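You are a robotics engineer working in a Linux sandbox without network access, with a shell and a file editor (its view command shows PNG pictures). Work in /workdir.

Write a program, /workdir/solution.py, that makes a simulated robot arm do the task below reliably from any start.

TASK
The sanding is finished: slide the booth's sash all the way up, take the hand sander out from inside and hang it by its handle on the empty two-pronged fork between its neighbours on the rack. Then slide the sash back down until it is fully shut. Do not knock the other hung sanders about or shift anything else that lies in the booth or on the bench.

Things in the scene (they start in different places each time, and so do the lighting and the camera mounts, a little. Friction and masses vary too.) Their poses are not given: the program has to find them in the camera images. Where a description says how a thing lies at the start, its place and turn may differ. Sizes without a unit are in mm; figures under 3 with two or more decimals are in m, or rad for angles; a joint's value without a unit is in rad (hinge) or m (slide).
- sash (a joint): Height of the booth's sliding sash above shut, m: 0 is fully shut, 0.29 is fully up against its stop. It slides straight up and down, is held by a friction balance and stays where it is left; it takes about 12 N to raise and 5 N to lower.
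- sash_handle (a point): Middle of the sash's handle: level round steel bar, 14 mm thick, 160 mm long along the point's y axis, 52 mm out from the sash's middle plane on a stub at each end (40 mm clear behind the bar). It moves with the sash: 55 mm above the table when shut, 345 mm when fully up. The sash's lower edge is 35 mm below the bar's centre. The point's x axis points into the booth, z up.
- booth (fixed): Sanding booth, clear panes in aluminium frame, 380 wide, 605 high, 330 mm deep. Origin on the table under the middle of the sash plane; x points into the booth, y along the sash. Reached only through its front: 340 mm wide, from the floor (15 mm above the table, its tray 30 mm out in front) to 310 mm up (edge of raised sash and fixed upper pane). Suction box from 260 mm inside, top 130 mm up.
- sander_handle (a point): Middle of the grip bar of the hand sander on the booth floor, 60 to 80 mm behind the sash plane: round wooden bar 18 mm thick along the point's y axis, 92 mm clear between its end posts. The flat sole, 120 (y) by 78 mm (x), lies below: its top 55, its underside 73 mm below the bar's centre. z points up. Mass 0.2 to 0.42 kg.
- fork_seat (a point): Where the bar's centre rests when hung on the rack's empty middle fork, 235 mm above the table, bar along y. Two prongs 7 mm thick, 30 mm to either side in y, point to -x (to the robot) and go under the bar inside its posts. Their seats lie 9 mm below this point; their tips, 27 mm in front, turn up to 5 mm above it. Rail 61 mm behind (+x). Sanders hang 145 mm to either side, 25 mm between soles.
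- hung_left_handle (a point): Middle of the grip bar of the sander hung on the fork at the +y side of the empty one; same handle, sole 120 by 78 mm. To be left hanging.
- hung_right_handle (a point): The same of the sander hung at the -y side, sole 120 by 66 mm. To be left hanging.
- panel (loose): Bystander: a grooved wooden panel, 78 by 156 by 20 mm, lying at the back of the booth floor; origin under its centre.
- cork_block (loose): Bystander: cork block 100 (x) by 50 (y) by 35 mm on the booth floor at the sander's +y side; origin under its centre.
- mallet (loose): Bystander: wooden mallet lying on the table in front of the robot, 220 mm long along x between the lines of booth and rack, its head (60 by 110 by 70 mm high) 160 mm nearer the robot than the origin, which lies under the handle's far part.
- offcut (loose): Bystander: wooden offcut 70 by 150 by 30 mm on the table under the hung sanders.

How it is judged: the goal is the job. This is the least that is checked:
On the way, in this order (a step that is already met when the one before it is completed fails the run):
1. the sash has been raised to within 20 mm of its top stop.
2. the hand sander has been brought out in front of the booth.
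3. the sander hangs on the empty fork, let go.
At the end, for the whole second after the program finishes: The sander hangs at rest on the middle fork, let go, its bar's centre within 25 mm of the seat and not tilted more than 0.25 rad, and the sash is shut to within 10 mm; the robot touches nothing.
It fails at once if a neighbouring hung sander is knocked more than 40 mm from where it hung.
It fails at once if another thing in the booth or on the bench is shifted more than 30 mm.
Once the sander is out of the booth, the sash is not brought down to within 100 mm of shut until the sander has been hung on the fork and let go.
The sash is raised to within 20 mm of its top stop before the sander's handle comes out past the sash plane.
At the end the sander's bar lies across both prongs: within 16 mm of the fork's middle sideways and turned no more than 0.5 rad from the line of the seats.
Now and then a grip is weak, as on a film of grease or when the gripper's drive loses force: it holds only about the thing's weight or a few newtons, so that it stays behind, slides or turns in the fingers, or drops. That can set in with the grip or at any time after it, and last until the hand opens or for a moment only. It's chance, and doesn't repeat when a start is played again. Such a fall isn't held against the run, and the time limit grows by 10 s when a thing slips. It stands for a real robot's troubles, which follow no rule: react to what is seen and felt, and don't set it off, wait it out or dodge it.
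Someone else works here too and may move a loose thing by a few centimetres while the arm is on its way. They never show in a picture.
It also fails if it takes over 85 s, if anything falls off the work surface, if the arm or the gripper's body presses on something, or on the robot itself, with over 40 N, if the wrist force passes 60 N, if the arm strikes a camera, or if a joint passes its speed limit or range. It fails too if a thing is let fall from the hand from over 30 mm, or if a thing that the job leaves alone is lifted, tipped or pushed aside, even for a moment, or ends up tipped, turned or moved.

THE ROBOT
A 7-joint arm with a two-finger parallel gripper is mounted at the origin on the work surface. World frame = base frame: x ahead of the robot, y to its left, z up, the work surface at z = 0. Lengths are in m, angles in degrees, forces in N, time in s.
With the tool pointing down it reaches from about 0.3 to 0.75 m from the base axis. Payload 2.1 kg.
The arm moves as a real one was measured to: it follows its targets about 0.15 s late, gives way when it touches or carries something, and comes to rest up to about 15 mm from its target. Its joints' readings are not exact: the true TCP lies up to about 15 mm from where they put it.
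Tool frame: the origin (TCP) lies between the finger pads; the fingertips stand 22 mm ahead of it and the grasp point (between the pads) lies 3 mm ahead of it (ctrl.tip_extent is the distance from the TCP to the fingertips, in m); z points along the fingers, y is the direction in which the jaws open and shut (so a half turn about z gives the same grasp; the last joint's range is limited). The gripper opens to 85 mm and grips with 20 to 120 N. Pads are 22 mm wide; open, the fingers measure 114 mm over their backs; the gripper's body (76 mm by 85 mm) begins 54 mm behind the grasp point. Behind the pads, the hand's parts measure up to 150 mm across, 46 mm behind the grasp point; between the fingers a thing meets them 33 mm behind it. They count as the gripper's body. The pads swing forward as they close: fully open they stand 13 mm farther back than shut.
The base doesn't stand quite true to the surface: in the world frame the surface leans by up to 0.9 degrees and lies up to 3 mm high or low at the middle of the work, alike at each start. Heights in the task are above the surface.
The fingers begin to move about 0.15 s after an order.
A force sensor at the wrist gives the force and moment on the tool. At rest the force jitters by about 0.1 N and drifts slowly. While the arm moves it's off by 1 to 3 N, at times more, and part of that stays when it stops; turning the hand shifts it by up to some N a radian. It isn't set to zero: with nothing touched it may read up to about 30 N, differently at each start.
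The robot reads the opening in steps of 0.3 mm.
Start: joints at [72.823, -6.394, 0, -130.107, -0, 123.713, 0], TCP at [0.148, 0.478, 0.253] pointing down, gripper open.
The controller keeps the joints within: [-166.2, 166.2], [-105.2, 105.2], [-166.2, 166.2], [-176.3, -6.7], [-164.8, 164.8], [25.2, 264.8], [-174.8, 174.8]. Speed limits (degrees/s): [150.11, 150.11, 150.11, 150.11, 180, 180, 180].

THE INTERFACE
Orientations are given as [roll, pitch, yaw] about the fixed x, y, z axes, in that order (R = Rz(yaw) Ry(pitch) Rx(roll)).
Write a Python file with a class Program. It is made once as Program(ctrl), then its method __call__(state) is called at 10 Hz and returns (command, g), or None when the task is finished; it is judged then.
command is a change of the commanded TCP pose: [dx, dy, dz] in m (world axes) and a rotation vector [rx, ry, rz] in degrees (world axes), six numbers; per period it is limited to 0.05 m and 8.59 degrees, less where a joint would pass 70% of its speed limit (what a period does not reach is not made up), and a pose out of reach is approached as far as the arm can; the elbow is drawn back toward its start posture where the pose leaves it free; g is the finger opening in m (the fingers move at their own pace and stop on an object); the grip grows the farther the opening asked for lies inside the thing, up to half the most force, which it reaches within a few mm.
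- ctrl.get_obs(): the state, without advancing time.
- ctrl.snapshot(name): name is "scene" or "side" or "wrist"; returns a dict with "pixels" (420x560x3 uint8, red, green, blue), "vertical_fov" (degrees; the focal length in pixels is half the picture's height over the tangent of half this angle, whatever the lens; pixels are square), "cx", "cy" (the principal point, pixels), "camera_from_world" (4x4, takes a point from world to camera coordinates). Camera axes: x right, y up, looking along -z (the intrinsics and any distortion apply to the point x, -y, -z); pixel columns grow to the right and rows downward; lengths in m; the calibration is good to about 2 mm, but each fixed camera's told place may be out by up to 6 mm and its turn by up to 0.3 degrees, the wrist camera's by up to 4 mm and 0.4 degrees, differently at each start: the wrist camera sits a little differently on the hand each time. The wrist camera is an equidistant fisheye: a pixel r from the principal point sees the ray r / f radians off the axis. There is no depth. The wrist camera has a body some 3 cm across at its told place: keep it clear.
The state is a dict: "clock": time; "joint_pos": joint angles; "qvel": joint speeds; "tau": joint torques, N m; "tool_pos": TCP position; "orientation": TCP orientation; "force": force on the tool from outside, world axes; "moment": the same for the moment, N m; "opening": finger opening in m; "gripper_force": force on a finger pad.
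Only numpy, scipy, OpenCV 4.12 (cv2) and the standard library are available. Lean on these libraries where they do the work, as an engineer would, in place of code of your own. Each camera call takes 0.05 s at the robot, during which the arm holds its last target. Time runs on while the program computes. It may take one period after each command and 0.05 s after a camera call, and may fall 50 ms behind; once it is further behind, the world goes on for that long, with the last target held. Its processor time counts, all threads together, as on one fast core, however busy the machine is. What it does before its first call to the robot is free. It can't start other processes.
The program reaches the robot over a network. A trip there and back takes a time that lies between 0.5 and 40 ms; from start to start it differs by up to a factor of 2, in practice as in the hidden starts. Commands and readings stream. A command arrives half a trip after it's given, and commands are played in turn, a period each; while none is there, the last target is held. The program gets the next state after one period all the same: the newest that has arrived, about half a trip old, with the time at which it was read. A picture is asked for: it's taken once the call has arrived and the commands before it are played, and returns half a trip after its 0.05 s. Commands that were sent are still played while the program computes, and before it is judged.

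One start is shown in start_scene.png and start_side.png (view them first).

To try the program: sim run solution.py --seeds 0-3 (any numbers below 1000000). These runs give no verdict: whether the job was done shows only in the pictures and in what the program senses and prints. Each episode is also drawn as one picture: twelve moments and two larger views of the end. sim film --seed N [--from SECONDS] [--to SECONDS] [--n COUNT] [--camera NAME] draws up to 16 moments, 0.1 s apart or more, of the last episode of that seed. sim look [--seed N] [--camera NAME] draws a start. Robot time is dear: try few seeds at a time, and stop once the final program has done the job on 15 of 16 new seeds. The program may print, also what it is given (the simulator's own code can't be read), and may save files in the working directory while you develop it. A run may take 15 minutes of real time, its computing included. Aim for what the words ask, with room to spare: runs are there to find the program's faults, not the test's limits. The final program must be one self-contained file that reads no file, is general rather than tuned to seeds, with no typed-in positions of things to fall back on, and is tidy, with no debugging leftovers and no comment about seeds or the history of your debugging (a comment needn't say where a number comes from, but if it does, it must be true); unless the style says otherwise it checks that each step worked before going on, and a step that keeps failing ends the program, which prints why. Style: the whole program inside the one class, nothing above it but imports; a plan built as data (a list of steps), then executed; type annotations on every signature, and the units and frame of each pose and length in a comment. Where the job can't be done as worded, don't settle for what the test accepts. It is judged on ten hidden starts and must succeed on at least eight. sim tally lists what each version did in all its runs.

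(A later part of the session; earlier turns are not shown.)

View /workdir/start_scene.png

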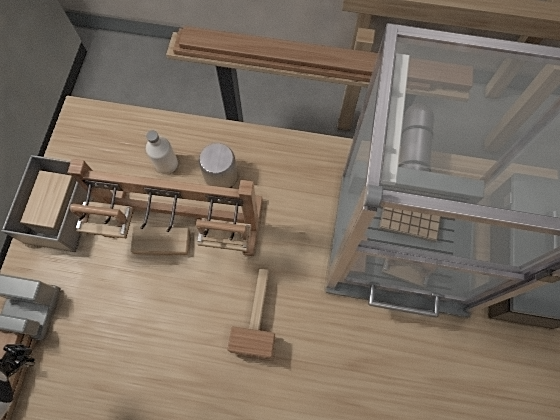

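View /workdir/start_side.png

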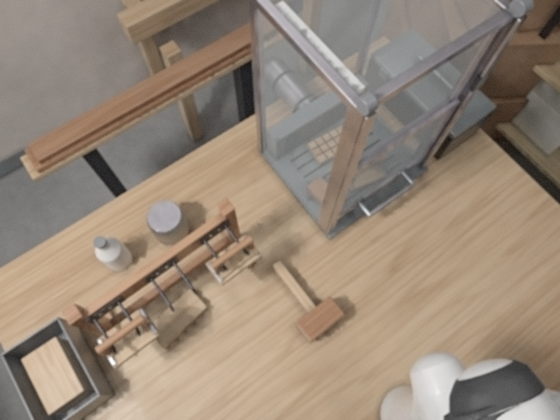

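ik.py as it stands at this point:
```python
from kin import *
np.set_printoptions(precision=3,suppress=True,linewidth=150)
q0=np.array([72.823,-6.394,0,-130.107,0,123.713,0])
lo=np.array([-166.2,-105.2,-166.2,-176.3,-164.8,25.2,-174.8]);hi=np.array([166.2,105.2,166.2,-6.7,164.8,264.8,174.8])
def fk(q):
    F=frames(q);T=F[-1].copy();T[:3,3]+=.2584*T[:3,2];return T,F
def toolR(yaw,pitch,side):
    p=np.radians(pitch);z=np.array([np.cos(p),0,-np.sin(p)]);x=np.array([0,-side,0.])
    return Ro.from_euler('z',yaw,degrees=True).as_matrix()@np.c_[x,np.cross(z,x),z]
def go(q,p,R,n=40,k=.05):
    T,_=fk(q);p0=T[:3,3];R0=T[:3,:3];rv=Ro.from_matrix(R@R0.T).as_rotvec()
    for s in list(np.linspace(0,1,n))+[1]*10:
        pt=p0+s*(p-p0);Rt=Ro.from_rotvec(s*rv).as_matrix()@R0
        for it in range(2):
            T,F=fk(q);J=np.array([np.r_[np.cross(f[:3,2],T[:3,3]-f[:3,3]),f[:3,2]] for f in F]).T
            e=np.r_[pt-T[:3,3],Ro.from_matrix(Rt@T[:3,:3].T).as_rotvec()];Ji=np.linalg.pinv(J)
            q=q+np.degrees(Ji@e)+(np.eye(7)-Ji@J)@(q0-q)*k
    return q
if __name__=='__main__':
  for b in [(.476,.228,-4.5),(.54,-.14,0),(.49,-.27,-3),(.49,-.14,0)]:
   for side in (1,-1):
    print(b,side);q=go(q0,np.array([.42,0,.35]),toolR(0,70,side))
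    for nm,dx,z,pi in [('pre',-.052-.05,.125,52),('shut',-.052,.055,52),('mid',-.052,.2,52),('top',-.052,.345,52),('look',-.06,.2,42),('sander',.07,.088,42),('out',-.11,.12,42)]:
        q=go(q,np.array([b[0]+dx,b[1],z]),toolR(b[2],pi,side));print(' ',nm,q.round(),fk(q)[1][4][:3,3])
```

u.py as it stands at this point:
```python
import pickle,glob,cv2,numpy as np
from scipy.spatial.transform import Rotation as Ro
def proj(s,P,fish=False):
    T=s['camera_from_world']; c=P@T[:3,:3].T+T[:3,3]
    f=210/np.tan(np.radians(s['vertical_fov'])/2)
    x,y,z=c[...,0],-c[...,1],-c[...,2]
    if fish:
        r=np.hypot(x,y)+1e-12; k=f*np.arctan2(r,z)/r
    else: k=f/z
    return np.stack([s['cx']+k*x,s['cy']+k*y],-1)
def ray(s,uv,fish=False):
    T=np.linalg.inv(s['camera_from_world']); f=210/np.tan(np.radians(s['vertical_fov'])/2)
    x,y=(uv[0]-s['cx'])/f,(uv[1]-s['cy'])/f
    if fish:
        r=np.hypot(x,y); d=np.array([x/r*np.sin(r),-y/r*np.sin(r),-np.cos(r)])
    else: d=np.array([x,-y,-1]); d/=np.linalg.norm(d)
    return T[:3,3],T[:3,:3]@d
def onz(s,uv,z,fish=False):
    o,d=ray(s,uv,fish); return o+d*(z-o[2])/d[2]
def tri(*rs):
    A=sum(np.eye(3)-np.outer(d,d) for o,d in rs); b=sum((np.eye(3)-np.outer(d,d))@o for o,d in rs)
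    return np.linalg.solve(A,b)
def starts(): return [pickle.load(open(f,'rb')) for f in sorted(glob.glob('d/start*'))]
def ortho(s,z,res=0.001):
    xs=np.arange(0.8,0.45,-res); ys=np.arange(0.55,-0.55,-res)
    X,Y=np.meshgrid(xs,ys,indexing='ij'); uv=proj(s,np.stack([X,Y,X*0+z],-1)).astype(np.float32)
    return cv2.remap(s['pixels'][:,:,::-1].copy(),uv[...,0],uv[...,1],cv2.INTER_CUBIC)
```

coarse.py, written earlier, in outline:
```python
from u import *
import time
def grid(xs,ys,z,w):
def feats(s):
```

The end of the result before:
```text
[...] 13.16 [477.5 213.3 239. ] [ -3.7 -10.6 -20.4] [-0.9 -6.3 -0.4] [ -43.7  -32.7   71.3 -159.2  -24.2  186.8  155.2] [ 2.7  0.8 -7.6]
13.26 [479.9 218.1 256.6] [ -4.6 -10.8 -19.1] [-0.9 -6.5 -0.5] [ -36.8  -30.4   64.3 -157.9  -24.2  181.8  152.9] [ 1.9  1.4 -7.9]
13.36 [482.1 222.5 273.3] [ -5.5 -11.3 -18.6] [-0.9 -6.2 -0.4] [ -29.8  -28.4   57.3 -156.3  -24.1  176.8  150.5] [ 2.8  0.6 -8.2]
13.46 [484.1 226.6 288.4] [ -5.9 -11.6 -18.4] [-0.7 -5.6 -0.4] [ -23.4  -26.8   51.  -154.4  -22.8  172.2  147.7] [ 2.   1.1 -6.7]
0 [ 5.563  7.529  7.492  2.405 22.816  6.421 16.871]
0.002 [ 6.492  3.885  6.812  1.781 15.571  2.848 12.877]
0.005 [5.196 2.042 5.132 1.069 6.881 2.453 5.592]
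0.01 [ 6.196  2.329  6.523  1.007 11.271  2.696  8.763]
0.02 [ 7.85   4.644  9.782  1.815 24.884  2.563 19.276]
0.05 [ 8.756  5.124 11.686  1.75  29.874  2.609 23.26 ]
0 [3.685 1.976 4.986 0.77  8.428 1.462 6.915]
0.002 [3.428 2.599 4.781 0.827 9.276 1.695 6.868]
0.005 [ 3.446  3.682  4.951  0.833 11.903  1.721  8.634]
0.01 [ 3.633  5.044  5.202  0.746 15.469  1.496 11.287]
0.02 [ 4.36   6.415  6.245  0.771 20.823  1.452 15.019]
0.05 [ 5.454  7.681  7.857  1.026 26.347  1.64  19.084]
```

```bash
cd /workdir; cat > ik2.py <<'E'
from ik import *
from u import starts
import pickle,os
if not os.path.exists('poses.pkl'):
    from coarse import *
    P=[]
    for o in starts():
        V=[o['scene'],o['side']]
        for s in V:s['f']=feats(s)
        P.append((search(V,'gray',BOOTH)[1:4],search(V,'dark',RACK)[1:4]))
    pickle.dump(P,open('poses.pkl','wb'))
P=pickle.load(open('poses.pkl','rb'))
def at(f,x,y,z): return Ro.from_euler('z',f[2],degrees=True).apply([x,y,z])+[f[0],f[1],0]
def go(q,p,R,tr,n=20,k=.003):
    T,_=fk(q);p0=T[:3,3];R0=T[:3,:3];rv=Ro.from_matrix(R@R0.T).as_rotvec()
    for s in list(np.linspace(0,1,n))+[1]*3:
        pt=p0+s*(p-p0);Rt=Ro.from_rotvec(s*rv).as_matrix()@R0
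        for it in range(2):
            T,F=fk(q);J=np.array([np.r_[np.cross(f[:3,2],T[:3,3]-f[:3,3]),f[:3,2]] for f in F]).T
            e=np.r_[pt-T[:3,3],Ro.from_matrix(Rt@T[:3,:3].T).as_rotvec()];Ji=np.linalg.pinv(J)
            q=q+np.degrees(Ji@e)+(np.eye(7)-Ji@J)@(q0-q)*k/2
        tr.append(q)
    return q
def rng(tr):
    t=np.array(tr);return f'q1 {t[:,0].min():4.0f} {t[:,0].max():4.0f} q3 {np.abs(t[:,2]).max():4.0f} q4 {t[:,3].min():4.0f} q5 {t[:,4].min():4.0f} {t[:,4].max():4.0f} q6 {t[:,5].max():4.0f} q7 {np.abs(t[:,6]).max():4.0f}'
import sys
for mode in sys.argv[1:]:
 print(mode)
 for i,(b,r) in enumerate(P):
  if i in (5,13,15) or i>17: continue
  sg=np.sign(b[1])
  side={'p':1,'m':-1,'b':sg,'r':-sg}[mode[0]]
  t1=[];t2=[];t3=[]
  q=go(q0,np.array([min(b[0]-.14,.42),max(b[1],.15),.33]),toolR(0,62,side),t1)
  for dx,z,pi in [(-.12,.17,55),(-.052,.055,55),(-.052,.345,55),(-.12,.37,55),(-.1,.22,45),(.07,.088,40)]:
      q=go(q,at(b,dx,0,z),toolR(b[2],pi,side),t1)
  q=go(q,at(b,-.09,0,.12),toolR(b[2],40,side),t2)
  e=at(r,-.11,0,.24);xc=min(b[0]-.1,r[0]-.12)
  if mode[1]=='y':
      q=go(q,np.array([xc,side*.17,.2]),toolR(side*45,40,side),t2) if side!=sg else go(q,np.array([b[0]-.1,side*.17,.2]),toolR(side*45,40,side),t2)
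      if side==sg: q=go(q,np.array([xc,0,.2]),toolR(side*35,40,side),t2)
  elif mode[1]=='t': q=go(q,np.array([xc,0,.24]),toolR(0,68,side),t2)
  elif mode[1]=='h': q=go(q,np.array([xc,0,.41]),toolR(0,40,side),t2)
  q=go(q,e,toolR(r[2],40,side),t3)
  q=go(q,at(r,0,0,.235),toolR(r[2],40,side),t3)
  print(f'{i:2d} {b[1]:5.2f} {xc:.2f}',rng(t1),'|',rng(t2),'|',rng(t3))
E
python3 ik2.py by bt rt bh
```

```text
by
 0  0.23 0.48 q1 -104   73 q3  121 q4 -155 q5 -108    0 q6  203 q7  209 | q1 -136  -70 q3  121 q4 -159 q5  -75   -6 q6  253 q7  162 | q1 -160 -136 q3  111 q4 -148 q5  -75  -71 q6  253 q7  158
 1 -0.14 0.36 q1   30  126 q3  152 q4 -164 q5  -65    0 q6  212 q7  118 | q1  100  150 q3  143 q4 -168 q5  -26   98 q6  227 q7  120 | q1   98  152 q3  103 q4 -168 q5   98  121 q6  228 q7  155
 2  0.23 0.36 q1  -87   73 q3  118 q4 -169 q5  -17    3 q6  207 q7  162 | q1  -87  -46 q3  118 q4 -177 q5  -91   13 q6  234 q7  154 | q1  -91  -76 q3   40 q4 -170 q5  -95  -84 q6  232 q7  132
 3 -0.16 0.38 q1   21  122 q3  145 q4 -168 q5  -74    0 q6  216 q7  121 | q1   97  141 q3  141 q4 -170 q5  -22   95 q6  229 q7  121 | q1   96  145 q3   98 q4 -166 q5   95  117 q6  222 q7  156
 4  0.27 0.42 q1  -91   73 q3  118 q4 -159 q5  -57    0 q6  202 q7  189 | q1 -133  -54 q3  118 q4 -168 q5  -81   -2 q6  245 q7  165 | q1 -169 -133 q3  113 q4 -159 q5  -83  -74 q6  246 q7  152
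 6  0.22 0.37 q1 -107   73 q3  126 q4 -161 q5  -49    0 q6  208 q7  168 | q1 -120  -74 q3  126 q4 -168 q5  -87    3 q6  241 q7  148 | q1 -128 -106 q3   78 q4 -168 q5  -96  -87 q6  239 q7  134
 7 -0.32 0.42 q1   28  114 q3  153 q4 -165 q5  -96    0 q6  204 q7   95 | q1   93  148 q3  153 q4 -166 q5  -61   85 q6  232 q7  114 | q1  147  158 q3  113 q4 -160 q5   77   90 q6  234 q7  142
 8  0.33 0.39 q1  -85   73 q3  116 q4 -157 q5 -105    0 q6  201 q7  215 | q1 -128  -49 q3  116 q4 -170 q5  -82  -11 q6  250 q7  173 | q1 -167 -128 q3  112 q4 -163 q5  -83  -73 q6  247 q7  147
 9 -0.25 0.43 q1   33  119 q3  155 q4 -162 q5  -79    0 q6  203 q7   95 | q1   95  153 q3  150 q4 -161 q5  -57   85 q6  232 q7  120 | q1  152  169 q3  117 q4 -159 q5   76   87 q6  236 q7  147
10  0.29 0.37 q1  -84   73 q3  116 q4 -161 q5  -42    0 q6  200 q7  181 | q1 -103  -45 q3  116 q4 -173 q5  -89   -0 q6  240 q7  166 | q1 -106  -90 q3   60 q4 -167 q5  -89  -72 q6  233 q7  128
11  0.21 0.47 q1 -129   73 q3  144 q4 -156 q5 -132    0 q6  201 q7  255 | q1 -129  -90 q3  144 q4 -147 q5 -241 -122 q6  194 q7  301 | q1 -123  -91 q3  105 q4 -145 q5 -234 -201 q6  195 q7  271
12 -0.21 0.37 q1   21  116 q3  152 q4 -170 q5  -81    0 q6  213 q7  118 | q1   89  142 q3  142 q4 -171 q5  -30   99 q6  228 q7  118 | q1  116  157 q3   98 q4 -167 q5   97  105 q6  216 q7  136
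14 -0.19 0.37 q1   29  120 q3  157 q4 -165 q5  -67    0 q6  210 q7  112 | q1   92  145 q3  145 q4 -167 q5  -40   95 q6  226 q7  116 | q1  118  161 q3  101 q4 -167 q5   69  100 q6  219 q7  128
16 -0.21 0.33 q1   24   78 q3  117 q4 -171 q5 -136    0 q6  184 q7   84 | q1   42   78 q3  111 q4 -184 q5 -142 -100 q6  165 q7   31 | q1   60  104 q3   68 q4 -184 q5 -110  -98 q6  136 q7   23
17  0.32 0.39 q1   11   73 q3   26 q4 -146 q5 -113    0 q6  159 q7  215 | q1   -5   18 q3   22 q4 -171 q5 -270 -111 q6  169 q7  326 | q1  -22   -5 q3   18 q4 -171 q5 -277 -266 q6  157 q7  334
bt
 0  0.23 0.48 q1 -104   73 q3  121 q4 -155 q5 -108    0 q6  203 q7  209 | q1 -104    7 q3  121 q4 -161 q5  -27   -6 q6  204 q7  162 | q1    6   83 q3  105 q4 -161 q5   -6    8 q6  194 q7   94
 1 -0.14 0.36 q1   30  126 q3  152 q4 -164 q5  -65    0 q6  212 q7  118 | q1   82  126 q3  143 q4 -167 q5 -117   -9 q6  237 q7  118 | q1   96  130 q3  125 q4 -155 q5 -117  -98 q6  237 q7   88
 2  0.23 0.36 q1  -87   73 q3  118 q4 -169 q5  -17    3 q6  207 q7  162 | q1  -87    4 q3  118 q4 -181 q5   -4   13 q6  207 q7  154 | q1   -8   44 q3   80 q4 -179 q5   -5    5 q6  190 q7   91
 3 -0.16 0.38 q1   21  122 q3  145 q4 -168 q5  -74    0 q6  216 q7  121 | q1   81  122 q3  141 q4 -170 q5 -118   -5 q6  235 q7  121 | q1   95  130 q3  123 q4 -153 q5 -118  -97 q6  235 q7   82
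 4  0.27 0.42 q1  -91   73 q3  118 q4 -159 q5  -57    0 q6  202 q7  189 | q1  -91    9 q3  118 q4 -170 q5  -20   -2 q6  202 q7  165 | q1    5   67 q3   99 q4 -168 q5  -15   -3 q6  188 q7   99
 6  0.22 0.37 q1 -107   73 q3  126 q4 -161 q5  -49    0 q6  208 q7  168 | q1 -107    8 q3  126 q4 -175 q5  -16    3 q6  212 q7  148 | q1   -2   47 q3   85 q4 -177 q5  -18   -7 q6  189 q7   98
 7 -0.32 0.42 q1   28  114 q3  153 q4 -165 q5  -96    0 q6  204 q7   95 | q1   88  114 q3  153 q4 -155 q5 -122  -47 q6  231 q7   90 | q1   91  127 q3  120 q4 -152 q5 -122  -86 q6  231 q7   58
 8  0.33 0.39 q1  -85   73 q3  116 q4 -157 q5 -105    0 q6  201 q7  215 | q1  -85   14 q3  116 q4 -173 q5  -30  -11 q6  202 q7  173 | q1    2   61 q3   98 q4 -172 q5  -29  -13 q6  194 q7  104
 9 -0.25 0.43 q1   33  119 q3  155 q4 -162 q5  -79    0 q6  203 q7   95 | q1   83  119 q3  150 q4 -154 q5 -120  -42 q6  232 q7   95 | q1   88  128 q3  117 q4 -148 q5 -120  -88 q6  232 q7   56
10  0.29 0.37 q1  -84   73 q3  116 q4 -161 q5  -42    0 q6  200 q7  181 | q1  -84    7 q3  116 q4 -177 q5  -13   -0 q6  200 q7  166 | q1   -3   49 q3   84 q4 -177 q5  -17   -6 q6  196 q7   97
11  0.21 0.47 q1 -129   73 q3  144 q4 -156 q5 -132    0 q6  201 q7  255 | q1 -129 -104 q3  144 q4 -155 q5 -132  -60 q6  173 q7  254 | q1 -136 -110 q3  118 q4 -155 q5  -94  -61 q6  168 q7  132
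12 -0.21 0.37 q1   21  116 q3  152 q4 -170 q5  -81    0 q6  213 q7  118 | q1   75  116 q3  142 q4 -169 q5 -115  -11 q6  238 q7  118 | q1   94  133 q3  124 q4 -157 q5 -115  -85 q6  238 q7   64
14 -0.19 0.37 q1   29  120 q3  157 q4 -165 q5  -67    0 q6  210 q7  112 | q1   78  120 q3  145 q4 -164 q5 -116  -20 q6  238 q7  112 | q1   94  135 q3  124 q4 -157 q5 -116  -78 q6  238 q7   48
16 -0.21 0.33 q1   24   78 q3  117 q4 -171 q5 -136    0 q6  184 q7   84 | q1   18   78 q3  111 q4 -176 q5 -140  -47 q6  173 q7   61 | q1   17   33 q3   36 q4 -179 q5 -105  -47 q6  168 q7   59
17  0.32 0.39 q1   11   73 q3   26 q4 -146 q5 -113    0 q6  159 q7  215 | q1    6   24 q3   29 q4 -168 q5 -114  -35 q6  175 q7  227 | q1   11   56 q3   97 q4 -170 q5  -46  -32 q6  187 q7  114
rt
 0  0.23 0.48 q1   26   73 q3   18 q4 -151 q5 -121    0 q6  170 q7   51 | q1   22   37 q3   40 q4 -157 q5 -122  -33 q6  174 q7   67 | q1   28   86 q3  117 q4 -158 q5  -44  -31 q6  194 q7   96
 1 -0.14 0.36 q1    6  117 q3  131 q4 -169 q5  -10   12 q6  212 q7  116 | q1  -10  117 q3  129 q4 -175 q5   -3   24 q6  217 q7   78 | q1  -47   -1 q3   93 q4 -176 q5   18   26 q6  178 q7  138
 2  0.23 0.36 q1   26   73 q3   12 q4 -163 q5 -125    0 q6  162 q7   59 | q1   20   35 q3   36 q4 -176 q5 -125  -46 q6  168 q7   59 | q1   11   48 q3   98 q4 -175 q5  -74  -46 q6  190 q7   94
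 3 -0.16 0.38 q1    2  114 q3  131 q4 -173 q5  -11   11 q6  216 q7  116 | q1  -11  114 q3  130 q4 -175 q5   -5   23 q6  221 q7   78 | q1  -52   -2 q3   95 q4 -174 q5   18   25 q6  181 q7  135
 4  0.27 0.42 q1   31   73 q3   13 q4 -153 q5 -119    0 q6  164 q7   53 | q1   25   40 q3   40 q4 -166 q5 -119  -44 q6  169 q7   59 | q1   24   68 q3  108 q4 -164 q5  -61  -44 q6  186 q7   94
 6  0.22 0.37 q1   23   73 q3   19 q4 -154 q5 -132    0 q6  172 q7   57 | q1   13   29 q3   34 q4 -172 q5 -132  -42 q6  175 q7   61 | q1   12   49 q3   96 q4 -173 q5  -63  -42 q6  187 q7  102
 7 -0.32 0.42 q1    1   98 q3  132 q4 -170 q5  -11   10 q6  200 q7  116 | q1   -9   98 q3  126 q4 -168 q5   -0   20 q6  202 q7   81 | q1  -62   -7 q3   90 q4 -171 q5   12   19 q6  191 q7  129
 8  0.33 0.39 q1   35   73 q3   10 q4 -151 q5 -118    0 q6  164 q7   51 | q1   28   44 q3   40 q4 -169 q5 -118  -46 q6  168 q7   58 | q1   17   67 q3  112 q4 -168 q5  -73  -46 q6  196 q7   79
 9 -0.25 0.43 q1    5  105 q3  132 q4 -167 q5  -10   13 q6  200 q7  116 | q1   -9  105 q3  126 q4 -166 q5    1   22 q6  202 q7   82 | q1  -65   -5 q3   97 q4 -168 q5   11   17 q6  190 q7  129
10  0.29 0.37 q1   33   73 q3   10 q4 -155 q5 -116    0 q6  161 q7   53 | q1   28   43 q3   39 q4 -172 q5 -116  -48 q6  165 q7   57 | q1   13   56 q3  101 q4 -172 q5  -84  -48 q6  201 q7   73
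11  0.21 0.47 q1   24   73 q3   20 q4 -153 q5 -125    0 q6  171 q7   53 | q1   19   35 q3   39 q4 -158 q5 -125  -34 q6  174 q7   66 | q1   28   78 q3  111 q4 -159 q5  -46  -34 q6  189 q7  101
12 -0.21 0.37 q1   -1  105 q3  129 q4 -175 q5  -12   10 q6  213 q7  116 | q1  -10  105 q3  127 q4 -176 q5   -6   20 q6  217 q7   79 | q1  -48   -0 q3   88 q4 -176 q5   17   26 q6  189 q7  128
14 -0.19 0.37 q1    5  107 q3  129 q4 -170 q5  -10    9 q6  209 q7  116 | q1   -9  107 q3  126 q4 -174 q5   -4   20 q6  211 q7   79 | q1  -52    3 q3   93 q4 -176 q5   16   25 q6  193 q7  120
16 -0.21 0.33 q1   -1  103 q3  127 q4 -176 q5  -11    9 q6  213 q7  116 | q1   -9  103 q3  126 q4 -181 q5   -6   17 q6  215 q7   80 | q1  -37   11 q3   81 q4 -182 q5   15   26 q6  195 q7  121
17  0.32 0.39 q1   35   73 q3   20 q4 -141 q5 -108    0 q6  171 q7   42 | q1   32   45 q3   40 q4 -167 q5 -111  -47 q6  169 q7   57 | q1   20   57 q3  102 q4 -168 q5  -69  -47 q6  184 q7   95
bh
 0  0.23 0.48 q1 -104   73 q3  121 q4 -155 q5 -108    0 q6  203 q7  209 | q1 -104   10 q3  121 q4 -166 q5  -30   -6 q6  204 q7  162 | q1    9   84 q3  111 q4 -164 q5  -28  -13 q6  194 q7  109
 1 -0.14 0.36 q1   30  126 q3  152 q4 -164 q5  -65    0 q6  212 q7  118 | q1   81  126 q3  151 q4 -167 q5 -106   -9 q6  251 q7  118 | q1  101  126 q3  151 q4 -159 q5 -106  -90 q6  251 q7   86
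 2  0.23 0.36 q1  -87   73 q3  118 q4 -169 q5  -17    3 q6  207 q7  162 | q1  -87    4 q3  118 q4 -185 q5   -4   13 q6  207 q7  154 | q1   -9   44 q3   80 q4 -181 q5   -1    8 q6  190 q7   87
 3 -0.16 0.38 q1   21  122 q3  145 q4 -168 q5  -74    0 q6  216 q7  121 | q1   79  122 q3  149 q4 -171 q5 -105   -5 q6  249 q7  121 | q1  101  126 q3  149 q4 -157 q5 -105  -89 q6  249 q7   79
 4  0.27 0.42 q1  -91   73 q3  118 q4 -159 q5  -57    0 q6  202 q7  189 | q1  -91    6 q3  118 q4 -176 q5  -18   -2 q6  202 q7  165 | q1    4   67 q3  100 q4 -171 q5  -21   -9 q6  188 q7  101
 6  0.22 0.37 q1 -107   73 q3  126 q4 -161 q5  -49    0 q6  208 q7  168 | q1 -107    4 q3  126 q4 -180 q5  -11    3 q6  212 q7  148 | q1   -4   47 q3   84 q4 -179 q5  -17   -6 q6  189 q7   97
 7 -0.32 0.42 q1   28  114 q3  153 q4 -165 q5  -96    0 q6  204 q7   95 | q1   87  114 q3  153 q4 -158 q5 -103  -47 q6  242 q7   90 | q1  103  122 q3  144 q4 -155 q5 -103  -82 q6  242 q7   56
 8  0.33 0.39 q1  -85   73 q3  116 q4 -157 q5 -105    0 q6  201 q7  215 | q1  -85    9 q3  116 q4 -178 q5  -26  -11 q6  202 q7  173 | q1    0   61 q3   99 q4 -175 q5  -31  -15 q6  194 q7  106
 9 -0.25 0.43 q1   33  119 q3  155 q4 -162 q5  -79    0 q6  203 q7   95 | q1   86  119 q3  150 q4 -157 q5 -102  -42 q6  242 q7   95 | q1  102  124 q3  143 q4 -153 q5 -102  -84 q6  242 q7   56
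10  0.29 0.37 q1  -84   73 q3  116 q4 -161 q5  -42    0 q6  200 q7  181 | q1  -84    5 q3  116 q4 -182 q5  -13   -0 q6  200 q7  166 | q1   -5   49 q3   83 q4 -180 q5  -16   -5 q6  196 q7   97
11  0.21 0.47 q1 -129   73 q3  144 q4 -156 q5 -132    0 q6  201 q7  255 | q1 -132 -103 q3  144 q4 -159 q5 -132  -76 q6  173 q7  254 | q1 -138 -113 q3  136 q4 -158 q5  -98  -76 q6  157 q7  141
12 -0.21 0.37 q1   21  116 q3  152 q4 -170 q5  -81    0 q6  213 q7  118 | q1   72  116 q3  148 q4 -169 q5 -103  -11 q6  253 q7  118 | q1   98  127 q3  148 q4 -160 q5 -103  -80 q6  252 q7   63
14 -0.19 0.37 q1   29  120 q3  157 q4 -165 q5  -67    0 q6  210 q7  112 | q1   77  120 q3  148 q4 -165 q5 -104  -20 q6  251 q7  112 | q1   99  129 q3  148 q4 -160 q5 -104  -75 q6  251 q7   51
16 -0.21 0.33 q1   24   78 q3  117 q4 -171 q5 -136    0 q6  184 q7   84 | q1  -35   78 q3  111 q4 -170 q5 -145 -103 q6  224 q7   42 | q1  -35  -22 q3   56 q4 -161 q5 -139 -106 q6  224 q7   56
17  0.32 0.39 q1   11   73 q3   26 q4 -146 q5 -113    0 q6  159 q7  215 | q1    6   23 q3   26 q4 -171 q5 -114  -49 q6  174 q7  227 | q1   13   57 q3  101 q4 -172 q5  -66  -49 q6  186 q7  123
```

```bash
cd /workdir; cat > fitc.py <<'E'
from u import *
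from ik import *
def simq(log,k,W,lam,kl,ml):
  q=q0.copy();Q=[]
  for st,pt,Rt in log:
    for it in range(2):
      T,F=fk(q);J=np.array([np.r_[np.cross(f[:3,2],T[:3,3]-f[:3,3]),f[:3,2]] for f in F]).T
      e=np.r_[pt-T[:3,3],Ro.from_matrix(Rt@T[:3,:3].T).as_rotvec()];Ji=np.linalg.pinv(J)
      z=(q0-q)*W*k+kl*(np.maximum(lo+ml-q,0)-np.maximum(q-hi+ml,0))
      q=q+np.degrees(Ji@e)+(np.eye(7)-Ji@J)@z/2
    Q.append(q)
  return np.array(Q)
log=pickle.load(open('d/ex_001.pkl','rb'))[0];M=np.array([l[0]['joint_pos'] for l in log])
Q=simq(log,0,np.ones(7),0,0,0)
for i in range(0,len(Q)-3,6):
    T,F=fk(M[i+3]);J=np.array([np.r_[np.cross(f[:3,2],T[:3,3]-f[:3,3]),f[:3,2]] for f in F]).T
    n=np.linalg.svd(J)[2][-1];n*=np.sign(n[2]);j=min(i+9,len(M)-1)
    print(i,M[i+3].round(),(M[i+3]-Q[i]).round(),n.round(2),round(n@(M[j]-M[i+3]),1),round(n@(q0-M[i+3])))
E
python3 fitc.py
```

```text
0 [  73.   -6.    0. -130.    0.  124.    0.] [ 0.  0.  0.  0. -0. -0. -0.] [-0.71 -0.    0.7   0.    0.09 -0.   -0.07] 0.4 0
6 [  71.   -8.   -1. -132.   -0.  124.    6.] [-0.  1.  0.  1. -0. -1. -1.] [-0.71  0.    0.69 -0.    0.12  0.   -0.09] 1.3 0
12 [  67.  -15.   -1. -138.   -0.  125.   20.] [-1.  1.  0.  2.  0. -2. -1.] [-0.69  0.    0.67 -0.    0.21  0.   -0.17] 1.4 0
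18 [  60.  -24.   -1. -145.   -1.  126.   40.] [-1.  1.  0.  2.  1. -2. -2.] [-0.66  0.    0.63 -0.    0.32  0.   -0.25] 1.0 3
24 [  51.  -32.   -0. -150.   -2.  126.   61.] [-0.  1. -0.  2.  1. -2. -2.] [-0.62  0.    0.59 -0.    0.41  0.01 -0.32] 0.9 7
30 [  40.  -38.    1. -153.   -2.  126.   81.] [-0.  1. -0.  1.  1. -1. -2.] [-0.6  -0.01  0.56 -0.    0.45  0.01 -0.36] 0.0 9
36 [  30.  -40.    3. -154.   -3.  126.   98.] [-0.  1. -1.  1.  1. -0. -2.] [-0.59 -0.02  0.54 -0.    0.47  0.02 -0.37] -0.5 11
42 [  24.  -41.    3. -153.   -3.  126.  110.] [ 0.  1. -1. -0.  0.  1. -2.] [-0.59 -0.02  0.54 -0.01  0.47  0.02 -0.37] -0.6 11
48 [  22.  -41.    4. -153.   -4.  126.  115.] [ 1.  0. -1. -0.  0.  1. -1.] [-0.59 -0.03  0.53 -0.01  0.47  0.02 -0.37] -0.6 12
54 [  19.  -41.    0. -157.   -7.  130.  113.] [ 0.  2. -1.  1. -1. -2.  1.] [-0.57 -0.    0.54 -0.01  0.49  0.05 -0.38] 1.6 15
60 [  11.  -43.  -11. -166.  -13.  146.  100.] [-1.  1. -0.  1.  0. -1. -0.] [-0.44  0.05  0.51 -0.02  0.6   0.07 -0.42] -0.2 28
66 [   7.  -34.  -29. -170.  -17.  166.   82.] [-1. -0.  0.  0.  1. -1. -0.] [-0.28  0.07  0.44 -0.03  0.7   0.06 -0.48] -4.4 44
72 [  18.  -27.  -49. -167.  -16.  177.   69.] [-3. -0.  2. -0. -2. -1.  2.] [-0.14  0.06  0.33 -0.04  0.76  0.03 -0.54] 0.6 56
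78 [  20.  -27.  -51. -167.  -16.  177.   68.] [-2. -0.  2. -0. -1. -1.  1.] [-0.13  0.05  0.32 -0.04  0.76  0.03 -0.55] 0.9 56
84 [  20.  -26.  -51. -167.  -15.  178.   67.] [-2.  0.  2. -0. -0. -1.  1.] [-0.13  0.05  0.31 -0.03  0.76  0.03 -0.55] -4.9 56
90 [  59.  -18.  -86. -163.   -6.  190.   60.] [-4.  0.  4. -1.  1. -2.  0.] [-0.   -0.06  0.19 -0.02  0.77 -0.   -0.61] 3.1 57
96 [  60.  -18.  -87. -163.   -4.  190.   58.] [-3.  1.  4. -0.  3. -1. -2.] [ 0.   -0.06  0.19 -0.01  0.77 -0.   -0.61] 3.3 54
102 [  60.  -18.  -87. -163.   -1.  191.   56.] [-3.  1.  4. -0.  6. -1. -4.] [ 0.01 -0.06  0.18 -0.    0.77 -0.   -0.61] 4.2 50
108 [  61.  -18.  -86. -163.    2.  191.   54.] [-2.  1.  5. -0.  9. -1. -7.] [ 0.02 -0.06  0.17  0.01  0.77  0.   -0.61] 3.4 46
114 [  61.  -18.  -85. -163.    5.  191.   52.] [-2.  1.  5. -0. 12. -1. -9.] [ 0.03 -0.06  0.16  0.01  0.77  0.   -0.61] 5.0 42
120 [  64.  -30.  -99. -162.    3.  198.   39.] [ -3.   2.   7.  -1.  16.  -2. -11.] [-0.04 -0.15  0.22  0.01  0.73  0.   -0.63] 3.2 40
126 [  64.  -33.  -99. -162.    4.  199.   35.] [ -3.  -2.   7.  -1.  17.  -2. -14.] [-0.04 -0.15  0.22  0.01  0.73  0.01 -0.63] 4.9 36
132 [  63.  -34.  -94. -162.    8.  199.   34.] [ -2.  -3.   8.  -0.  21.  -0. -17.] [-0.01 -0.16  0.19  0.02  0.73  0.01 -0.64] 4.1 29
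138 [  25.  -27.  -48. -160.   12.  178.   45.] [ -5.   1.  12.  -0.  26.   0. -21.] [-0.11  0.07  0.27  0.03  0.76 -0.03 -0.57] -0.3 28
144 [   5.  -28.  -24. -153.    9.  161.   57.] [-14.   5.  17.  -0.  24.   3. -18.] [-0.43  0.1   0.49  0.02  0.61 -0.03 -0.44] 1.7 6
150 [   3.  -28.  -23. -153.    9.  160.   57.] [-16.   5.  18.  -1.  24.   2. -19.] [-0.44  0.09  0.49  0.02  0.6  -0.03 -0.43] 2.3 3
156 [   1.  -28.  -21. -153.   10.  160.   57.] [-18.   5.  20.  -0.  25.   2. -19.] [-0.45  0.09  0.5   0.02  0.6  -0.04 -0.43] 3.2 1
162 [  -1.  -31.  -12. -156.   10.  160.   63.] [-16.   5.  21.   1.  28.  -0. -21.] [-0.43  0.05  0.5   0.02  0.61 -0.04 -0.44] 0.9 -2
168 [  -2.  -38.    5. -163.   10.  161.   79.] [-13.   2.  20.   1.  30.  -1. -21.] [-0.35 -0.01  0.45  0.02  0.67 -0.04 -0.47] -0.4 4
174 [  -2.  -44.   26. -165.   11.  162.  101.] [-11.  -1.  18.   1.  30.  -1. -21.] [-0.29 -0.09  0.4   0.02  0.71 -0.05 -0.49] -1.5 9
180 [  -4.  -46.   44. -161.   11.  160.  121.] [-10.  -5.  16.  -0.  29.   2. -21.] [-0.25 -0.17  0.35  0.03  0.72 -0.05 -0.51] -7.8 15
186 [  -6.  -45.   55. -154.    5.  156.  137.] [ -9.  -8.  11.  -1.  24.   2. -18.] [-0.25 -0.24  0.31  0.01  0.72 -0.03 -0.51] -8.4 22
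192 [  -7.  -43.   56. -151.   -1.  155.  144.] [ -7.  -7.   9.  -1.  18.   3. -14.] [-0.25 -0.26  0.3  -0.    0.72  0.01 -0.51] -7.4 28
198 [  -6.  -41.   55. -151.   -7.  154.  148.] [ -6.  -5.   7.  -1.  12.   2. -10.] [-0.27 -0.26  0.32 -0.02  0.71  0.04 -0.51] -9.1 31
204 [ -10.  -36.   56. -151.  -16.  157.  155.] [-2. -4.  3. -1.  8. -0. -7.] [-0.27 -0.25  0.33 -0.03  0.7   0.08 -0.5 ] -4.0 37
210 [ -15.  -32.   59. -149.  -21.  160.  158.] [-1. -1.  2. -0.  6. -1. -5.] [-0.27 -0.25  0.32 -0.05  0.7   0.1  -0.5 ] -2.2 41
216 [ -15.  -32.   59. -149.  -23.  160.  160.] [-1. -1.  2. -0.  4. -1. -4.] [-0.27 -0.26  0.32 -0.05  0.7   0.11 -0.5 ] -2.3 42
222 [  -8.  -40.   52. -159.  -24.  165.  161.] [-0.  1.  1.  1.  2. -2. -3.] [-0.21 -0.2   0.31 -0.05  0.73  0.1  -0.52] -0.7 56
228 [  -8.  -40.   52. -159.  -25.  165.  162.] [-0.  0.  1.  1.  2. -2. -3.] [-0.21 -0.2   0.31 -0.05  0.73  0.11 -0.52] -1.0 56
234 [  -8.  -39.   54. -157.  -25.  164.  164.] [ 1. -0. -0. -0.  1. -0. -2.] [-0.21 -0.21  0.3  -0.06  0.73  0.11 -0.52] 2.3 58
240 [ -22.  -32.   73. -140.  -25.  156.  169.] [ 1. -1. -0. -1.  2.  1. -3.] [-0.18 -0.35  0.19 -0.06  0.73  0.15 -0.51] 0.4 60
246 [ -26.  -30.   78. -136.  -25.  154.  169.] [ 1. -1. -1. -1.  2.  1. -3.] [-0.14 -0.38  0.13 -0.06  0.73  0.15 -0.51] 0.0 67
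252 [ -26.  -30.   78. -136.  -25.  154.  169.] [ 1. -1. -1. -1.  2.  1. -3.] [-0.14 -0.38  0.13 -0.06  0.73  0.15 -0.51] -1.4 67
258 [ -19.  -30.   69. -141.  -25.  154.  169.] [-1.  1.  1.  1.  1. -2. -1.] [-0.24 -0.34  0.24 -0.05  0.7   0.15 -0.5 ] -0.3 49
264 [  -5.  -37.   47. -158.  -25.  161.  160.] [-1.  2. -0.  1. -0. -2. -0.] [-0.28 -0.2   0.36 -0.05  0.7   0.12 -0.5 ] -0.5 46
270 [   2.  -45.   31. -169.  -25.  165.  151.] [-0.  1.  0.  1. -0. -2.  1.] [-0.23 -0.12  0.37 -0.05  0.73  0.1  -0.5 ] -0.4 56
276 [   3.  -46.   30. -170.  -26.  166.  151.] [-0.  1.  0.  1. -0. -3.  1.] [-0.22 -0.12  0.37 -0.05  0.73  0.1  -0.5 ] -0.2 57
```

```bash
cd /workdir; cat > fitc.py <<'E'
from u import *
from ik import *
def simq(log,k,W,kl,ml,cap=99):
  q=q0.copy();Q=[]
  for st,pt,Rt in log:
    for it in range(2):
      T,F=fk(q);J=np.array([np.r_[np.cross(f[:3,2],T[:3,3]-f[:3,3]),f[:3,2]] for f in F]).T
      e=np.r_[pt-T[:3,3],Ro.from_matrix(Rt@T[:3,:3].T).as_rotvec()];Ji=np.linalg.pinv(J)
      z=np.clip((q0-q)*W*k,-cap,cap)+kl*(np.maximum(lo+ml-q,0)-np.maximum(q-hi+ml,0))
      q=q+np.degrees(Ji@e)+(np.eye(7)-Ji@J)@z/2
    Q.append(q)
  return np.array(Q)
Ls=[pickle.load(open(f'd/ex_00{i}.pkl','rb'))[0] for i in (0,1)];Ms=[np.array([l[0]['joint_pos'] for l in log]) for log in Ls]
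for W in ([0,0,1,0,0,0,0],[0,0,1,0,.2,0,0],[0,1,1,1,0,0,0]):
 for k in (.02,.035,.05,.08):
  for kl,ml in ((0,0),(.1,20),(.3,15),(.1,30)):
    print(W,k,kl,ml,[np.abs(simq(l,k,np.array(W),kl,ml)[:-3]-M[3:]).mean(0)[[0,2,4,6]].round(1) for l,M in zip(Ls,Ms)])
E
python3 fitc.py
```

```text
[0, 0, 1, 0, 0, 0, 0] 0.02 0 0 [array([13.3, 15.5, 23.7, 17.7]), array([2.1, 2.7, 5.3, 3.9])]
[0, 0, 1, 0, 0, 0, 0] 0.02 0.1 20 [array([10.9, 12.8, 22.3, 16.6]), array([2.3, 2.9, 5.9, 4.4])]
[0, 0, 1, 0, 0, 0, 0] 0.02 0.3 15 [array([4.8, 5. , 4.7, 3.6]), array([2.2, 2.9, 5.7, 4.2])]
[0, 0, 1, 0, 0, 0, 0] 0.02 0.1 30 [array([ 6.9,  8.6, 20.9, 15.3]), array([2.6, 3.6, 7.8, 5.7])]
[0, 0, 1, 0, 0, 0, 0] 0.035 0 0 [array([16.9, 19. , 23.8, 17.7]), array([1.9, 1.7, 5.5, 4. ])]
[0, 0, 1, 0, 0, 0, 0] 0.035 0.1 20 [array([15.5, 17.4, 23. , 17.1]), array([2.1, 2. , 6.3, 4.6])]
[0, 0, 1, 0, 0, 0, 0] 0.035 0.3 15 [array([13.5, 15.4, 22.1, 16.4]), array([2. , 1.9, 6. , 4.3])]
[0, 0, 1, 0, 0, 0, 0] 0.035 0.1 30 [array([14.3, 16.1, 22.2, 16.5]), array([2.5, 2.6, 8. , 5.8])]
[0, 0, 1, 0, 0, 0, 0] 0.05 0 0 [array([19.2, 20.9, 22. , 16.3]), array([2.6, 2.5, 7.4, 5.6])]
[0, 0, 1, 0, 0, 0, 0] 0.05 0.1 20 [array([18.2, 19.9, 21.6, 16. ]), array([2.6, 2.6, 7.9, 5.9])]
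[0, 0, 1, 0, 0, 0, 0] 0.05 0.3 15 [array([17. , 18.6, 21.2, 15.7]), array([2.6, 2.5, 7.8, 5.8])]
[0, 0, 1, 0, 0, 0, 0] 0.05 0.1 30 [array([17.4, 19. , 21.1, 15.6]), array([ 3.1,  3.3, 10. ,  7.3])]
[0, 0, 1, 0, 0, 0, 0] 0.08 0 0 [array([21.3, 22.2, 20.6, 15.3]), array([ 5.4,  5.6, 13.2, 10.1])]
[0, 0, 1, 0, 0, 0, 0] 0.08 0.1 20 [array([20.9, 21.7, 20.5, 15.2]), array([ 3.2,  3.5, 10. ,  7.9])]
[0, 0, 1, 0, 0, 0, 0] 0.08 0.3 15 [array([20.2, 21.1, 20.4, 15.2]), array([3. , 3.3, 9.3, 7.2])]
[0, 0, 1, 0, 0, 0, 0] 0.08 0.1 30 [array([20.4, 21.2, 20.5, 15.3]), array([ 3.4,  3.7, 10.4,  7.9])]
[0, 0, 1, 0, 0.2, 0, 0] 0.02 0 0 [array([12.6, 14.6, 22.2, 16.5]), array([2.1, 2.7, 5.6, 4.2])]
[0, 0, 1, 0, 0.2, 0, 0] 0.02 0.1 20 [array([ 9.7, 11.4, 20.8, 15.4]), array([2.3, 2.9, 6.1, 4.5])]
[0, 0, 1, 0, 0.2, 0, 0] 0.02 0.3 15 [array([4.8, 5. , 4.4, 3.2]), array([2.2, 2.9, 5.9, 4.4])]
[0, 0, 1, 0, 0.2, 0, 0] 0.02 0.1 30 [array([5.1, 5.2, 4.4, 3.4]), array([2.6, 3.5, 7.9, 5.8])]
[0, 0, 1, 0, 0.2, 0, 0] 0.035 0 0 [array([16. , 17.8, 21.6, 16. ]), array([1.7, 1.5, 5.1, 3.8])]
[0, 0, 1, 0, 0.2, 0, 0] 0.035 0.1 20 [array([14.4, 16. , 20.9, 15.4]), array([1.9, 1.8, 5.9, 4.3])]
[0, 0, 1, 0, 0.2, 0, 0] 0.035 0.3 15 [array([11.7, 13.2, 19.9, 14.6]), array([1.8, 1.8, 5.6, 4.2])]
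[0, 0, 1, 0, 0.2, 0, 0] 0.035 0.1 30 [array([12.8, 14.3, 20. , 14.8]), array([2.3, 2.4, 7.7, 5.6])]
[0, 0, 1, 0, 0.2, 0, 0] 0.05 0 0 [array([18.2, 19.6, 19.8, 14.6]), array([2.1, 1.9, 6.1, 4.7])]
[0, 0, 1, 0, 0.2, 0, 0] 0.05 0.1 20 [array([17.1, 18.4, 19.4, 14.3]), array([2.2, 2. , 6.8, 5.1])]
[0, 0, 1, 0, 0.2, 0, 0] 0.05 0.3 15 [array([15.7, 16.9, 19. , 13.9]), array([2.2, 2. , 6.8, 5.1])]
[0, 0, 1, 0, 0.2, 0, 0] 0.05 0.1 30 [array([16.2, 17.4, 18.9, 13.9]), array([2.6, 2.8, 8.9, 6.6])]
[0, 0, 1, 0, 0.2, 0, 0] 0.08 0 0 [array([20.3, 21. , 18.4, 13.8]), array([ 4.3,  4.6, 11.4,  8.8])]
[0, 0, 1, 0, 0.2, 0, 0] 0.08 0.1 20 [array([19.7, 20.5, 18.3, 13.7]), array([2.2, 2.4, 7.6, 6.3])]
[0, 0, 1, 0, 0.2, 0, 0] 0.08 0.3 15 [array([19. , 19.7, 18.2, 13.6]), array([2.2, 2.4, 7.6, 6.1])]
[0, 0, 1, 0, 0.2, 0, 0] 0.08 0.1 30 [array([19.2, 19.9, 18.3, 13.7]), array([2.6, 2.9, 8.8, 6.7])]
[0, 1, 1, 1, 0, 0, 0] 0.02 0 0 [array([13.9, 16.1, 23.9, 17.8]), array([1.9, 2.3, 3.8, 3. ])]
[0, 1, 1, 1, 0, 0, 0] 0.02 0.1 20 [array([11.8, 13.8, 22.6, 16.8]), array([2. , 2.5, 4.4, 3.3])]
[0, 1, 1, 1, 0, 0, 0] 0.02 0.3 15 [array([4.8, 4.9, 4.7, 3.8]), array([2. , 2.5, 4.5, 3.4])]
[0, 1, 1, 1, 0, 0, 0] 0.02 0.1 30 [array([ 9.6, 11.5, 21.6, 16. ]), array([2.5, 3.3, 6.8, 5. ])]
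[0, 1, 1, 1, 0, 0, 0] 0.035 0 0 [array([17.6, 19.6, 23.3, 17.3]), array([1.9, 1.6, 4.7, 3.6])]
[0, 1, 1, 1, 0, 0, 0] 0.035 0.1 20 [array([16.3, 18.2, 22.7, 16.9]), array([1.5, 1.1, 3.1, 2.3])]
[0, 1, 1, 1, 0, 0, 0] 0.035 0.3 15 [array([14.6, 16.4, 22. , 16.3]), array([1.4, 1.1, 3.2, 2.4])]
[0, 1, 1, 1, 0, 0, 0] 0.035 0.1 30 [array([15.3, 17.1, 22. , 16.4]), array([1.9, 1.8, 5.1, 3.7])]
[0, 1, 1, 1, 0, 0, 0] 0.05 0 0 [array([19.8, 21.3, 21. , 15.6]), array([4.1, 3.8, 9.3, 7.1])]
[0, 1, 1, 1, 0, 0, 0] 0.05 0.1 20 [array([18.9, 20.4, 20.7, 15.5]), array([2.3, 2. , 6.4, 5.1])]
[0, 1, 1, 1, 0, 0, 0] 0.05 0.3 15 [array([17.9, 19.3, 20.5, 15.3]), array([2. , 1.7, 5.3, 4.2])]
[0, 1, 1, 1, 0, 0, 0] 0.05 0.1 30 [array([18.3, 19.7, 20.4, 15.3]), array([2.3, 2.1, 6.2, 4.6])]
[0, 1, 1, 1, 0, 0, 0] 0.08 0 0 [array([22.6, 23.3, 23.1, 17.1]), array([10.8, 10.9, 16.3, 12.3])]
[0, 1, 1, 1, 0, 0, 0] 0.08 0.1 20 [array([22.2, 22.9, 23. , 17.1]), array([ 8.1,  8.2, 14.9, 11.4])]
[0, 1, 1, 1, 0, 0, 0] 0.08 0.3 15 [array([21.7, 22.4, 23. , 17.1]), array([ 3.4,  3.7, 10.5,  8.5])]
[0, 1, 1, 1, 0, 0, 0] 0.08 0.1 30 [array([22.1, 22.8, 23. , 17.1]), array([ 5.2,  5.4, 13. , 10.2])]
```

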